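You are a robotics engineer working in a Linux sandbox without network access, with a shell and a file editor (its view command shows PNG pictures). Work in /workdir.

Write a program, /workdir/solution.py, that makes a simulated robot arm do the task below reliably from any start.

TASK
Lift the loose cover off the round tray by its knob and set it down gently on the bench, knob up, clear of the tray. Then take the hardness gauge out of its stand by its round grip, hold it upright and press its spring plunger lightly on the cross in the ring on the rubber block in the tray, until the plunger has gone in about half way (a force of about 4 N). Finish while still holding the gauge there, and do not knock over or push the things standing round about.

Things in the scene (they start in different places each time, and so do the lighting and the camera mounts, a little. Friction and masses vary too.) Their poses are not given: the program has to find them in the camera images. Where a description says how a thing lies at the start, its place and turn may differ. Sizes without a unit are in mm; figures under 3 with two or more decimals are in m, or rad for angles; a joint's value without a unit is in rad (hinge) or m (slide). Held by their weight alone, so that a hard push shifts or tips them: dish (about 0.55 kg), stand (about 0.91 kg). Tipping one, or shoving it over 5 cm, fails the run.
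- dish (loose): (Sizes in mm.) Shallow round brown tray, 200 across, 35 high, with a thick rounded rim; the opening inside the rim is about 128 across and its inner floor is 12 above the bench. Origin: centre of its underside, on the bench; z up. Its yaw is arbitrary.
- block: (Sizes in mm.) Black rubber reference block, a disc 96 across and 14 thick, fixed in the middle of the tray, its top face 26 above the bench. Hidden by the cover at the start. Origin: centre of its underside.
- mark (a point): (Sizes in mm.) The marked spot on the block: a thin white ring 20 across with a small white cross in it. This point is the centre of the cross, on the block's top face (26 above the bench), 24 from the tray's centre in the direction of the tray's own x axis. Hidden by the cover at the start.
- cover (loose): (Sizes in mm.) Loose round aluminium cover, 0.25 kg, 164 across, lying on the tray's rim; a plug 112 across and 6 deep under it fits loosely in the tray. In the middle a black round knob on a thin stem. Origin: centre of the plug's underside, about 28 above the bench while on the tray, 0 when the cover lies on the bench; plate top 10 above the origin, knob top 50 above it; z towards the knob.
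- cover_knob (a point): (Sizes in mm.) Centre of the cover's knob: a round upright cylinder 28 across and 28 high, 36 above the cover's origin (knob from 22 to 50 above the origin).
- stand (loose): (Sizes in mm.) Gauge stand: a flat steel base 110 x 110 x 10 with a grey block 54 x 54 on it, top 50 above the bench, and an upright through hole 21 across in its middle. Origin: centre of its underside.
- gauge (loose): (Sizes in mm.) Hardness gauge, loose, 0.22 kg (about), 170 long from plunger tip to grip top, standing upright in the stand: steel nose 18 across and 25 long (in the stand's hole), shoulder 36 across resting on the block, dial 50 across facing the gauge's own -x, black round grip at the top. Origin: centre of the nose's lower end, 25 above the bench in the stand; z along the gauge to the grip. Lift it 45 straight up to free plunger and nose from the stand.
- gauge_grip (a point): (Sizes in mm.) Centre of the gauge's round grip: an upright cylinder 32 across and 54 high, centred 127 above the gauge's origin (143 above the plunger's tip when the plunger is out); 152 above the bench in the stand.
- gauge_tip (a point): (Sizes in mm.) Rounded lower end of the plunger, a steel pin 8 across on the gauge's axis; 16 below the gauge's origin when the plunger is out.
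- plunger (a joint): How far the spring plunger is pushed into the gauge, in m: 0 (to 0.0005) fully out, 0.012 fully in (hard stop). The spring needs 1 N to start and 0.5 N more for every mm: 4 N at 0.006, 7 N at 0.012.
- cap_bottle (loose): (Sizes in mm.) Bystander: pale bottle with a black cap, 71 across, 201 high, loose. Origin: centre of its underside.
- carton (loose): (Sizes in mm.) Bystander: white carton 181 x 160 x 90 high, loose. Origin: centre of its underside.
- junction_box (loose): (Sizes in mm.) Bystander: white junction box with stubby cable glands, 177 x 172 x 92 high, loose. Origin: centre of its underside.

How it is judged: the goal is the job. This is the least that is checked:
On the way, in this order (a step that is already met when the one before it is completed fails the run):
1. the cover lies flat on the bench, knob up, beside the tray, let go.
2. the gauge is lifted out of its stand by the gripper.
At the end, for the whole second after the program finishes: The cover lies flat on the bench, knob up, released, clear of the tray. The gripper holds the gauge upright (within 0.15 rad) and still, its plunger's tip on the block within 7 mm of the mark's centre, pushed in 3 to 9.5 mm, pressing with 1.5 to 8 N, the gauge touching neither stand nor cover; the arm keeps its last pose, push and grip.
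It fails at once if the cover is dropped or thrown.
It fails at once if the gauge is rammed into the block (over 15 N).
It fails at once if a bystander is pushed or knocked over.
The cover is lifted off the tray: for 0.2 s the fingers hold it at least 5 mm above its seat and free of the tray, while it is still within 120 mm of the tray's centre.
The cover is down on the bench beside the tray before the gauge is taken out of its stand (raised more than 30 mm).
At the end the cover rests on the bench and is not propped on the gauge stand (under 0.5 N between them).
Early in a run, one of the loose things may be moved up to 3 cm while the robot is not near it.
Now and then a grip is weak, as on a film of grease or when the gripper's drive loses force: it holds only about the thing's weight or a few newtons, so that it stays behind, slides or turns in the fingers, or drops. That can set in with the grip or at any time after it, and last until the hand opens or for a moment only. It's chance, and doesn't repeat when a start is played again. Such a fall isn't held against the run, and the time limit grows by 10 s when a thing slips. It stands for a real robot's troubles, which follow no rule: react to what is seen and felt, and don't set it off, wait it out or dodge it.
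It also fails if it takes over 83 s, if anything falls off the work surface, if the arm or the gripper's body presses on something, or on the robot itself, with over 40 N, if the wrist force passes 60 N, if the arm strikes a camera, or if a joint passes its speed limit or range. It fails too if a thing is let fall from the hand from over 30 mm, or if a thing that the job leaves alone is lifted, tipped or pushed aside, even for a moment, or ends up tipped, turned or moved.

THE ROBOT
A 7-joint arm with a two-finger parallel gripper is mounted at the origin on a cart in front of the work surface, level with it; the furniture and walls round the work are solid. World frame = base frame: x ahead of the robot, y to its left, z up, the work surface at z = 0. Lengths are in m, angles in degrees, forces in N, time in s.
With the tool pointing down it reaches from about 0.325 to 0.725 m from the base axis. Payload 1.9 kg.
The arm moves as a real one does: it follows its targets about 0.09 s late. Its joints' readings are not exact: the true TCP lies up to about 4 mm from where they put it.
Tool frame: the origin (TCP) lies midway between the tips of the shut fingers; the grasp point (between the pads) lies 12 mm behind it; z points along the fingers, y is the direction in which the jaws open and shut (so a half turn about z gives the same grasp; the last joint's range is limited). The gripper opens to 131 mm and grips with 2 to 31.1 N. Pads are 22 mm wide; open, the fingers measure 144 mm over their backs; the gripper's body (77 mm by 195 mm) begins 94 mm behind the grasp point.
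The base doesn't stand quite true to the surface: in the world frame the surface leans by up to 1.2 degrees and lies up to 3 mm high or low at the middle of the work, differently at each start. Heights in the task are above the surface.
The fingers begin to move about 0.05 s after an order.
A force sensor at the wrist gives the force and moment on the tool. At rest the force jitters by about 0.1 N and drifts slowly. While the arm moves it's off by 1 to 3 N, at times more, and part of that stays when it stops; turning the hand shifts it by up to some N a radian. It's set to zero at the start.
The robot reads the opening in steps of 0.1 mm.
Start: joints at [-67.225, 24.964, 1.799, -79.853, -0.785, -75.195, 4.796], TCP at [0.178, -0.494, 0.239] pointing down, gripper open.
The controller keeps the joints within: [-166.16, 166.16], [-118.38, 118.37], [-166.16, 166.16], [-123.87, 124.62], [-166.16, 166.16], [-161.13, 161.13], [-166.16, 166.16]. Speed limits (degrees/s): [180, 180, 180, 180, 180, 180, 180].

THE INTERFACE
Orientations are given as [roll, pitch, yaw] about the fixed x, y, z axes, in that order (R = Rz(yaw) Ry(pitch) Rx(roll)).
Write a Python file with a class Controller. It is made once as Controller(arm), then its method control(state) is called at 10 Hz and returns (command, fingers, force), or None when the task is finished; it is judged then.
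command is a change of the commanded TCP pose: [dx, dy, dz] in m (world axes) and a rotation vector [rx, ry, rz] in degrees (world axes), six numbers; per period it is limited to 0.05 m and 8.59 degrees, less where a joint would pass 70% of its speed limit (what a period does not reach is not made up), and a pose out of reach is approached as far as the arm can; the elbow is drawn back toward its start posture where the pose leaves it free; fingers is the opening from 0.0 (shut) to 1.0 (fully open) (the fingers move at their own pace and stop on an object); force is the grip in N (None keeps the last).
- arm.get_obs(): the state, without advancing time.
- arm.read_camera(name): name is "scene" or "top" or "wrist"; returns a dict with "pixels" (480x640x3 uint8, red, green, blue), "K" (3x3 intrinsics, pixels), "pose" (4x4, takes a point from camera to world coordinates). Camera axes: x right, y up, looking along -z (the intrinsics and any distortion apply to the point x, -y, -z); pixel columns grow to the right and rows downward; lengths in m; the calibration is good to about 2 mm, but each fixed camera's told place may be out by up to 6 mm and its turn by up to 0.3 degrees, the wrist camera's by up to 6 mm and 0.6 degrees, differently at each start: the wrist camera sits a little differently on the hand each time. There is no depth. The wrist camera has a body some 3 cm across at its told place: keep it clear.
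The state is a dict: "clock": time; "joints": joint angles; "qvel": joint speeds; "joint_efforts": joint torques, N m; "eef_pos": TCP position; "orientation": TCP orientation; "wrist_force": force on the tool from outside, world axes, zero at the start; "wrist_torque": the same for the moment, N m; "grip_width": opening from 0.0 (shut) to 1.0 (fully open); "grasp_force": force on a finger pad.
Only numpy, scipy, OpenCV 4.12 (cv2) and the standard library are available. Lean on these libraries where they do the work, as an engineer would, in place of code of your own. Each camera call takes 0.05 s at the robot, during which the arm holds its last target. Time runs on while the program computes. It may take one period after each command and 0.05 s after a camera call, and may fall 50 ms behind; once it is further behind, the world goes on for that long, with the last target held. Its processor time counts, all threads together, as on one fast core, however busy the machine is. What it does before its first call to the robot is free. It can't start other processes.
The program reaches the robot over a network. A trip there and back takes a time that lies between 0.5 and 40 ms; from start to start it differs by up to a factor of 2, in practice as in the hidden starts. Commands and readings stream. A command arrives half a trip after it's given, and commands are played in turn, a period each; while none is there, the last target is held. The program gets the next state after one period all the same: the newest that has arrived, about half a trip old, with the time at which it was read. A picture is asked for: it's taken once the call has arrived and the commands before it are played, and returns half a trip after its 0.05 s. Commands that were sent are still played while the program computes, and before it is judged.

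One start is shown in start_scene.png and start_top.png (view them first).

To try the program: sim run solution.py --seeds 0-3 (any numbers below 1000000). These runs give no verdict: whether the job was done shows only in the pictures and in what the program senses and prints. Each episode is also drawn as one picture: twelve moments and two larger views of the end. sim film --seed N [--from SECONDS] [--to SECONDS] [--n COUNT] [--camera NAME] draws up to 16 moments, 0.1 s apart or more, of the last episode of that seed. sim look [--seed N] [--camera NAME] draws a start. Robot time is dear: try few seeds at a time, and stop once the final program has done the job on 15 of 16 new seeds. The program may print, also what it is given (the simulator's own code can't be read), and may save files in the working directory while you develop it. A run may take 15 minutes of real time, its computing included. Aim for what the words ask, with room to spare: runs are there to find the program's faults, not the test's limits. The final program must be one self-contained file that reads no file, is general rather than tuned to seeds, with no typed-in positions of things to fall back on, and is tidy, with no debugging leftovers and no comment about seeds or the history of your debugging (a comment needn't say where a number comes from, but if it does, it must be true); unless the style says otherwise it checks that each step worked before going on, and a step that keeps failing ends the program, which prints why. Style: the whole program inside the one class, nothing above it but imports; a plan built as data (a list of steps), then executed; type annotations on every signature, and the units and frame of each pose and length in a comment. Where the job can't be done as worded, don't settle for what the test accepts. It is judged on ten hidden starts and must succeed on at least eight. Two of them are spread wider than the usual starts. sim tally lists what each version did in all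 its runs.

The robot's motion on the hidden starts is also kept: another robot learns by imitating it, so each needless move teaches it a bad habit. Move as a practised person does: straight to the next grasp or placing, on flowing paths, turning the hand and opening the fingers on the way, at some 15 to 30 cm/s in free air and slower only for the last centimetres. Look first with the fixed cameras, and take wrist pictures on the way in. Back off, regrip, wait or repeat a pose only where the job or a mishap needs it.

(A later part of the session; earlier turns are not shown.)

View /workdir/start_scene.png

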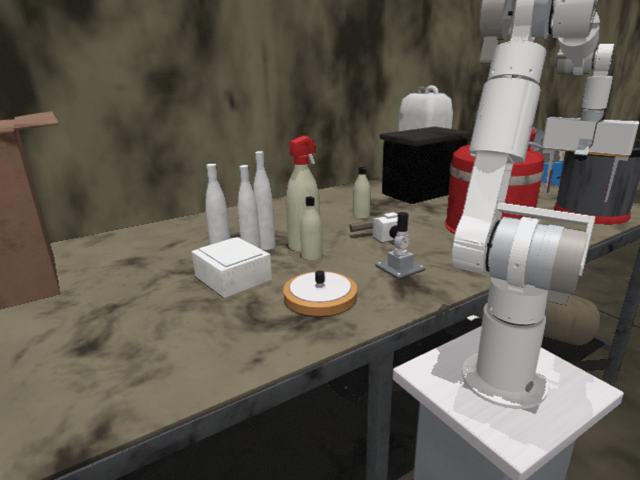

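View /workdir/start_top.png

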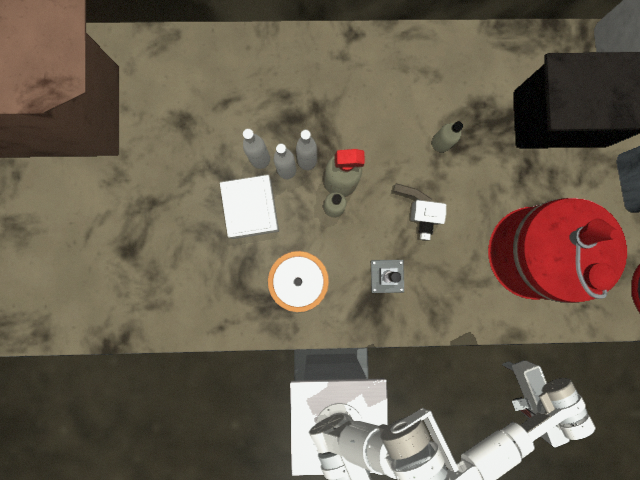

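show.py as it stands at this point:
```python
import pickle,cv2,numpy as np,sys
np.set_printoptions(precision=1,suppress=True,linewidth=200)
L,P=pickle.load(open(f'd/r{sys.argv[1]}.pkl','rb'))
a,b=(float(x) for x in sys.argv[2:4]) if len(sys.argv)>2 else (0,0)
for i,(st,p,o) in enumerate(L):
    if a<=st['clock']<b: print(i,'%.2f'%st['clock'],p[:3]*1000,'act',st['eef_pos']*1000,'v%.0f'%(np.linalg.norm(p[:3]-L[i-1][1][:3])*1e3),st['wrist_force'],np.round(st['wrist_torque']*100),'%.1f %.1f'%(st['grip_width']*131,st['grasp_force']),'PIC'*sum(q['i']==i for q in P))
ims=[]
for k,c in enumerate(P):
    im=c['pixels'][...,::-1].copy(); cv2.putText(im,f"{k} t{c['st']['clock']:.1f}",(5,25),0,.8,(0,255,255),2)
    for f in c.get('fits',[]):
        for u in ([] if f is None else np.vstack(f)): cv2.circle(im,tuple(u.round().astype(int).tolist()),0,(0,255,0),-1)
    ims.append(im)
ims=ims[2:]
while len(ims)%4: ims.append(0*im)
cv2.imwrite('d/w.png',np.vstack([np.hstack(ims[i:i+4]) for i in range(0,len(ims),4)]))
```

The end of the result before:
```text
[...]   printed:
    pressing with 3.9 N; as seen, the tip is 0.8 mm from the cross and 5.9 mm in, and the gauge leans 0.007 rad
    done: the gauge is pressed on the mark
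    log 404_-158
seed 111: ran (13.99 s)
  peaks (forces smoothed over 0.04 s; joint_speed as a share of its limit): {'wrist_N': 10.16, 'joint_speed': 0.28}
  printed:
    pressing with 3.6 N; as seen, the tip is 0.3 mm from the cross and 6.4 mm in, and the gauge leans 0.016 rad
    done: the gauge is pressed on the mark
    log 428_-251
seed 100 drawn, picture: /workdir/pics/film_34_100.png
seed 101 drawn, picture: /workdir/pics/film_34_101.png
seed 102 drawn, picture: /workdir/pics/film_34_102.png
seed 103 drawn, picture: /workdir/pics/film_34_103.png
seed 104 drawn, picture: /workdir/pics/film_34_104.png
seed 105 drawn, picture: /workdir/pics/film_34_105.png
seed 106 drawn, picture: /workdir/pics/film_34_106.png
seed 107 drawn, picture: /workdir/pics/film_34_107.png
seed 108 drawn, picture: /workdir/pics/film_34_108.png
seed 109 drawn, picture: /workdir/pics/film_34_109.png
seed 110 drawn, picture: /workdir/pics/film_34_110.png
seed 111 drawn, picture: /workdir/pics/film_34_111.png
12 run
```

```bash
cd /workdir; python3 show.py 503_101 11 15;echo; python3 show.py 587_-118 3 6;echo;  python3 show.py 402_158 3.5 9
```

View /workdir/d/w.png

```text
104 11.09 [447.8 -65.6 198.2] act [ 439.6 -112.8  197.7] v24 [-1.7  0.7 -2.8] [-5. -5. -5.] 31.4 27.9 
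105 11.19 [452.  -42.  198.2] act [443.1 -89.4 197.4] v24 [-0.9  0.6 -1.9] [ 4. -2. -6.] 31.4 27.9 
106 11.29 [456.2 -18.3 198.2] act [447.3 -65.6 197.5] v24 [-1.4 -0.5 -2.1] [ 3. -1. -5.] 31.4 27.9 
107 11.39 [460.4   5.4 197.9] act [451.7 -41.9 197.5] v24 [-0.9 -0.5 -0.7] [ 3. -2. -6.] 31.4 27.9 PIC
108 11.57 [464.6  29.3 196.2] act [456.1 -13.6 197.1] v24 [-0.9 -0.4 -2.6] [ 5. -3. -6.] 31.4 27.9 
109 11.67 [468.6  53.4 193.3] act [459.4  -0.  197.9] v25 [-1.1 -2.5 -1.9] [-17.  -2.  -6.] 31.4 27.9 
110 11.77 [472.5  76.5 187.6] act [464.3  29.1 196. ] v24 [-1.   1.1 -2.5] [16.  3. -7.] 31.4 27.9 
111 11.87 [475.4  93.2 178.4] act [468.9  51.2 193.8] v19 [-0.8 -1.3 -2. ] [-1.  0. -6.] 31.4 27.9 
112 11.97 [476.8 100.3 168. ] act [472.7  75.3 188.1] v13 [-0.5 -0.6 -2.3] [13. -0. -7.] 31.4 27.9 PIC
113 12.15 [477.5 100.2 158. ] act [474.3  94.6 176.8] v10 [-2.5 -0.6 -2.6] [ 5. 19. -7.] 31.4 27.9 
114 12.25 [478.1  99.2 150.7] act [478.2  97.9 169.3] v7 [-2.  -0.  -2.3] [ 10. -10.  -6.] 31.4 27.9 
115 12.35 [478.2  99.  147.4] act [476.6 100.5 157.5] v3 [-1.7 -1.  -3.3] [ 5.  6. -4.] 31.4 27.9 
116 12.45 [478.2  99.  147. ] act [477.7  98.2 150.2] v0 [-0.9 -1.1 -3.1] [-0. -3. -6.] 31.4 27.9 
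117 12.55 [478.2  99.  145.2] act [477.9  98.5 146.8] v2 [-2.1 -1.3 -2.6] [ 5.  1. -6.] 31.4 27.9 
118 12.65 [478.2  99.  143.4] act [478.3  98.8 146.5] v2 [-1.8 -0.9 -2.9] [ 3.  2. -6.] 31.4 27.9 
119 12.75 [478.2  99.  141.6] act [478.5  99.  145.2] v2 [-2.1 -1.  -2.5] [ 4.  2. -6.] 31.4 27.9 
120 12.85 [478.2  99.  139.8] act [478.1  99.1 143.1] v2 [-1.4 -1.3 -1.7] [ 4.  4. -5.] 31.4 27.9 
121 12.95 [478.2  99.  138.1] act [478.4  99.1 141.7] v2 [-2.  -0.9 -0.3] [ 3. 11. -5.] 31.4 27.9 
122 13.05 [478.2  99.  138.1] act [478.4  99.1 139.9] v0 [-2.1 -0.9  0.1] [ 3. 13. -5.] 31.4 27.9 
123 13.15 [478.2  99.  137.2] act [478.4  99.1 138.3] v1 [-2.3 -0.8  0.4] [ 2. 11. -5.] 31.4 27.9 
124 13.25 [478.2  99.  137.2] act [478.5  99.1 138. ] v0 [-2.  -0.8  1.1] [ 2. 13. -6.] 31.4 27.9 
125 13.35 [478.2  99.  137.2] act [478.5  99.1 137.2] v0 [-2.  -0.7  1.3] [ 1. 10. -5.] 31.4 27.9 
126 13.45 [478.2  99.  137.2] act [478.4  99.1 137. ] v0 [-1.9 -0.9  1.9] [ 2.  5. -5.] 31.4 27.9 PIC

28 3.09 [ 587.9 -118.3   43.8] act [ 588.5 -119.6   62.7] v5 [-0.8 -0.1  0.1] [-2. -1. -1.] 72.0 0.0 
29 3.19 [ 587.9 -118.3   43.1] act [ 587.6 -119.6   49.9] v1 [0.1 0.5 0.3] [-0.  1. -1.] 72.0 0.0 
30 3.29 [ 587.9 -118.3   43.1] act [ 587.7 -118.8   44.1] v0 [-0.3  0.8 -0.2] [ 1. -2. -0.] 70.5 0.0 
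31 3.39 [ 587.9 -118.3   43.1] act [ 587.5 -118.7   43.1] v0 [-0.2  0.6  0.1] [ 1.  1. -1.] 53.8 0.0 
32 3.49 [ 587.9 -118.3   43.1] act [ 587.9 -118.5   43.3] v0 [-0.2  0.7  0.1] [ 0. -1. -0.] 32.9 0.0 
33 3.59 [ 587.9 -118.3   43.5] act [ 588.  -118.4   43.3] v0 [-0.   0.5  0.4] [-1.  1.  1.] 27.4 28.0 
34 3.69 [ 587.9 -118.3   46.6] act [ 588.  -118.4   43.3] v3 [-0.2  0.7  1. ] [-3.  4. -0.] 27.5 23.0 
35 3.79 [ 587.9 -118.3   53.3] act [ 588.  -118.3   43.3] v7 [ 0.1  0.4 -0.5] [-10.  -2.  -1.] 27.6 14.6 
36 3.89 [ 587.9 -118.3   62.1] act [ 587.  -117.8   44.5] v9 [ 0.3  0.7 -1.3] [-8. -4. -1.] 27.6 14.5 
37 3.99 [ 587. -118.   71.] act [ 586.8 -117.8   51.2] v9 [ 0.  -0.2 -2.5] [-1.  1. -1.] 27.6 14.5 
38 4.09 [ 579.6 -115.9   77.7] act [ 587.7 -117.9   60.9] v10 [-0.1  1.5 -2. ] [ 3. -2. -1.] 27.4 14.5 
39 4.19 [ 563.  -111.1   80.8] act [ 587.1 -117.8   70.1] v18 [-0.5  0.9 -1.4] [ -0. -10.  -1.] 26.4 14.5 
40 4.29 [ 553.8 -108.4   80.9] act [ 580.5 -116.4   77.9] v10 [0.5 0.1 0.6] [-3. -9. -1.] 3.8 0.0 
41 4.39 [ 553.8 -108.4   80.9] act [ 564.5 -111.6   81.3] v0 [-1.7 -0.  -0.2] [ 3. 10. -1.] 2.3 0.0 
42 4.49 [ 553.8 -108.4   80.9] act [ 555.4 -108.7   83. ] v0 [-1.1 -0.1 -0.4] [ 3. 11. -1.] 18.9 0.0 
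43 4.59 [ 553.8 -108.4   80.9] act [ 554.6 -108.5   82.2] v0 [0.3 0.4 0. ] [ 2. -2. -1.] 39.8 0.0 
44 4.69 [ 553.8 -108.4   81.5] act [ 553.9 -108.5   81.4] v1 [-0.2  0.6 -0.5] [ 2. -1. -1.] 61.3 0.0 
45 4.79 [ 553.8 -108.4   85.7] act [ 553.5 -108.4   80.6] v4 [-0.5  0.3  0.3] [ 1.  1. -1.] 70.7 0.0 
46 4.89 [ 553.8 -108.4   94.9] act [ 553.7 -108.4   81.1] v9 [-0.5  0.3 -0.2] [ 1. -1. -1.] 71.8 0.0 
47 4.99 [ 553.8 -108.4  107. ] act [ 552.9 -108.1   84.1] v12 [-0.5  0.4 -0.9] [ 1. -1. -1.] 72.0 0.0 
48 5.09 [ 553.8 -108.4  119.1] act [ 553.3 -108.3   93.6] v12 [ 0.3  0.4 -0.3] [ 1. -0. -1.] 72.0 0.0 
49 5.19 [ 553.8 -108.4  128.4] act [ 553.9 -108.4  106.3] v9 [-0.4  1.4 -0.6] [ 1. -1. -1.] 72.0 0.0 
50 5.29 [ 553.8 -108.4  132.6] act [ 554.2 -108.5  118.6] v4 [-1.6 -0.  -0.6] [ 1.  0. -2.] 72.0 0.0 
51 5.39 [ 553.8 -108.4  133.1] act [ 554.3 -108.5  127.9] v1 [ 0.2  0.3 -0.1] [ 2. -0. -2.] 72.0 0.0 
52 5.49 [ 553.8 -108.4  133.1] act [ 554.1 -108.4  132.2] v0 [0.2 1.1 0.1] [ 1.  0. -1.] 72.0 0.0 
53 5.59 [ 553.8 -108.4  133.1] act [ 553.6 -108.3  132.6] v0 [ 0.1  0.7 -0.3] [ 1.  1. -1.] 72.0 0.0 
54 5.69 [ 554.3 -108.6  133.1] act [ 553.7 -108.3  133.1] v1 [-0.4  0.3  0.4] [ 1. -0. -0.] 72.0 0.0 PIC
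55 5.87 [ 558.3 -109.7  132.5] act [ 553.6 -108.3  132.8] v4 [-0.4  0.7  0.1] [ 1.  0. -1.] 72.0 0.0 
56 5.97 [ 566.4 -112.   126.9] act [ 554.4 -108.5  132.9] v10 [-0.9  1.4 -0.6] [ 2.  4. -1.] 72.0 0.0 

33 3.59 [403.3 157.9  50.5] act [404.3 157.8  69.1] v5 [0.9 1.4 0.8] [ 3. -1.  1.] 72.0 0.0 
34 3.69 [403.3 157.9  49.8] act [404.1 157.3  57.1] v1 [0.3 1.1 0.8] [ 3. -1.  0.] 72.0 0.0 
35 3.79 [403.3 157.9  49.8] act [404.  157.3  51.2] v0 [ 1.3  1.  -0.1] [ 3. -3.  1.] 70.5 0.0 
36 3.89 [403.3 157.9  49.8] act [403.1 157.3  49.7] v0 [0.3 1.6 0.2] [ 2.  0. -0.] 53.8 0.0 
37 3.99 [403.3 157.9  49.8] act [403.6 157.8  49.9] v0 [0.6 1.5 0.3] [3. 1. 0.] 32.9 0.0 
38 4.09 [403.3 157.9  50.2] act [404.  157.6  50. ] v0 [1.2 0.8 1.1] [-7. -8. -1.] 27.5 27.8 
39 4.19 [403.3 157.9  53.3] act [404.  157.6  50. ] v3 [1.1 0.7 2.1] [ -8. -10.  -1.] 27.5 27.9 
40 4.29 [403.3 157.9  60. ] act [404.  157.9  50.2] v7 [1.6 0.7 0.4] [ -1. -18.  -0.] 27.5 19.4 
41 4.39 [403.3 157.9  68.8] act [402.3 158.3  51.8] v9 [ 1.1  1.6 -1.8] [ 6. -6.  0.] 27.5 19.2 
42 4.49 [403.1 157.   77.7] act [401.8 158.   58.3] v9 [ 1.3  1.5 -1.8] [6. 0. 0.] 27.5 19.2 
43 4.59 [401.5 149.7  84.4] act [402.8 157.8  67.7] v10 [ 0.9  0.3 -2.6] [-5. -3.  0.] 27.3 19.2 
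44 4.69 [400.1 143.1  85.6] act [403.4 158.   77.2] v7 [0.8 1.6 0.2] [ 5. -1.  1.] 16.5 0.0 
45 4.79 [400.1 143.1  85.6] act [402.3 150.2  84. ] v0 [0.6 1.2 1. ] [-4. -0. -0.] 4.9 0.0 
46 4.89 [400.1 143.1  85.6] act [400.9 144.1  85.8] v0 [1.  1.1 0.8] [1. 2. 1.] 21.6 0.0 
47 4.99 [400.1 143.1  86.2] act [399.9 142.5  85.4] v1 [0.2 1.9 0.2] [ 2. -0.  1.] 42.5 0.0 
48 5.09 [400.1 143.1  90.5] act [399.7 143.1  85.3] v4 [0.6 1.2 0.1] [ 2. -1.  0.] 63.6 0.0 
49 5.19 [400.1 143.1 100.1] act [399.5 143.   85.9] v10 [ 1.1  1.4 -0.2] [ 2. -1.  0.] 71.0 0.0 
50 5.29 [400.1 143.1 112.7] act [399.  142.9  89.4] v13 [ 0.3  0.9 -0.5] [ 3. -2.  0.] 71.8 0.0 
51 5.39 [400.1 143.1 125.4] act [399.5 143.   99. ] v13 [-0.1  0.7 -0.9] [ 3. -2.  1.] 72.0 0.0 
52 5.49 [400.1 143.1 134.9] act [399.9 143.1 111.8] v10 [0.7 1.6 0.2] [ 3. -1.  0.] 72.0 0.0 
53 5.59 [400.1 143.1 139.3] act [400.2 143.2 124.5] v4 [0.6 0.1 0.3] [ 2. -1. -0.] 72.0 0.0 
54 5.69 [400.1 143.1 139.8] act [400.4 143.3 134.2] v1 [1.1 0.1 0.3] [ 3. -1.  0.] 72.0 0.0 
55 5.79 [400.1 143.1 139.8] act [400.2 143.3 138.6] v0 [0.8 1.1 0.5] [ 2. -0.  0.] 72.0 0.0 
56 5.89 [400.1 143.1 139.8] act [399.8 143.2 139.3] v0 [0.7 1.5 0. ] [ 3. -1.  1.] 72.0 0.0 
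57 5.99 [400.2 143.6 139.3] act [400.  143.2 139.7] v1 [0.9 1.6 0.2] [ 3. -2.  1.] 72.0 0.0 PIC
58 6.17 [401.  147.  134.5] act [399.9 143.2 139.4] v6 [0.9 1.2 0.4] [ 2. -2.  0.] 72.0 0.0 
59 6.27 [402.1 151.8 123.9] act [400.1 143.6 138.6] v12 [0.9 1.2 0.8] [ 0. -0. -1.] 72.0 0.0 PIC
60 6.44 [403.  155.3 109. ] act [401.2 147.8 133.1] v15 [0.3 0.8 0.9] [-2.  2.  1.] 72.0 0.0 
61 6.54 [403.2 155.9  93.6] act [403.3 152.5 124.1] v15 [0.6 0.5 0.6] [ 4. -2.  0.] 72.0 0.0 
62 6.64 [403.3 156.   78.2] act [403.2 155.9 108.9] v15 [1.4 1.1 1. ] [ 4. -3.  0.] 72.0 0.0 
63 6.74 [403.3 156.   63.4] act [403.3 156.8  93.3] v15 [0.9 0.9 0.1] [ 2. -1.  0.] 72.0 0.0 
64 6.84 [403.3 156.   52.8] act [403.3 156.8  77.8] v11 [1.  1.8 0.2] [ 2. -1.  0.] 72.0 0.0 
65 6.94 [403.3 156.   48. ] act [403.2 156.7  63.1] v5 [0.5 1.4 0.4] [ 3. -1.  0.] 72.0 0.0 
66 7.04 [403.3 156.   47.5] act [402.9 156.5  52.1] v1 [ 0.9  1.2 -0.7] [ 3. -3.  1.] 72.0 0.0 
67 7.14 [403.3 156.   47.5] act [402.9 156.3  47.3] v0 [ 0.7  1.1 -0.2] [ 3. -2.  1.] 70.5 0.0 
68 7.24 [403.3 156.   47.5] act [403.3 156.2  46.9] v0 [0.8 0.9 0.3] [ 2. -2.  0.] 53.8 0.0 
69 7.34 [403.3 156.   47.5] act [402.9 156.   46.9] v0 [ 0.8  1.4 -0.1] [2. 0. 0.] 32.9 0.0 
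70 7.44 [403.3 156.   47.9] act [403.1 155.5  47. ] v0 [1. 0. 0.] [-14.  -1.   0.] 27.4 28.0 
71 7.54 [403.3 156.   51.1] act [403.1 155.5  47. ] v3 [ 0.8  0.1 -0. ] [-16.   4.   1.] 27.4 28.0 
72 7.64 [403.3 156.   58.1] act [403.1 155.6  47.2] v7 [ 1.3  0.  -2.2] [-14. -11.   1.] 27.4 28.0 
73 7.74 [403.3 156.   67.6] act [401.7 156.5  49.3] v10 [ 0.9  1.1 -3.8] [6. 3. 1.] 27.4 28.0 
74 7.84 [403.1 155.1  77.1] act [402.3 156.1  56.6] v10 [ 0.8  0.6 -3.2] [ 1. -2. -0.] 27.4 28.0 
75 7.94 [401.5 147.9  84.2] act [403.  156.2  66.6] v10 [ 1.   1.2 -2. ] [ 4. -0.  1.] 27.4 28.0 
76 8.04 [397.9 131.6  87.4] act [403.2 155.4  76.3] v17 [ 0.7  2.6 -2.2] [11. -2. -0.] 27.4 28.0 
77 8.14 [392.8 108.9  87.8] act [401.9 149.2  83.7] v23 [ 0.4  1.9 -2.3] [16.  1.  1.] 27.4 28.0 
78 8.24 [387.6  85.3  87.8] act [398.7 132.7  87.4] v24 [ 1.5  2.  -1.2] [11. -4.  1.] 27.4 28.0 
79 8.34 [382.3  61.8  87.8] act [392.6 109.   87.6] v24 [ 0.3 -0.4 -2.1] [ 1.  2. -0.] 27.4 28.0 
80 8.44 [377.   38.2  87.8] act [387.6  85.3  87.6] v24 [ 2.   0.4 -3.9] [ 2. -0. -0.] 27.4 28.0 
81 8.54 [371.8  14.7  87.8] act [382.3  61.8  87.6] v24 [ 2.2  1.5 -2.4] [1. 1. 1.] 27.4 28.0 
82 8.64 [366.5  -8.9  87.3] act [377.1  38.2  87.7] v24 [ 0.9  1.5 -3.8] [ 2.  1. -0.] 27.4 28.0 
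83 8.74 [361.5 -31.5  82.8] act [371.8  14.8  87.7] v24 [ 0.5 -0.1 -2.8] [ 2.  1. -0.] 27.4 28.0 
84 8.84 [357.9 -47.9  72.6] act [366.8  -8.7  87.1] v20 [-0.3 -1.9 -3.7] [-1.  2. -1.] 27.4 28.0 PIC
```

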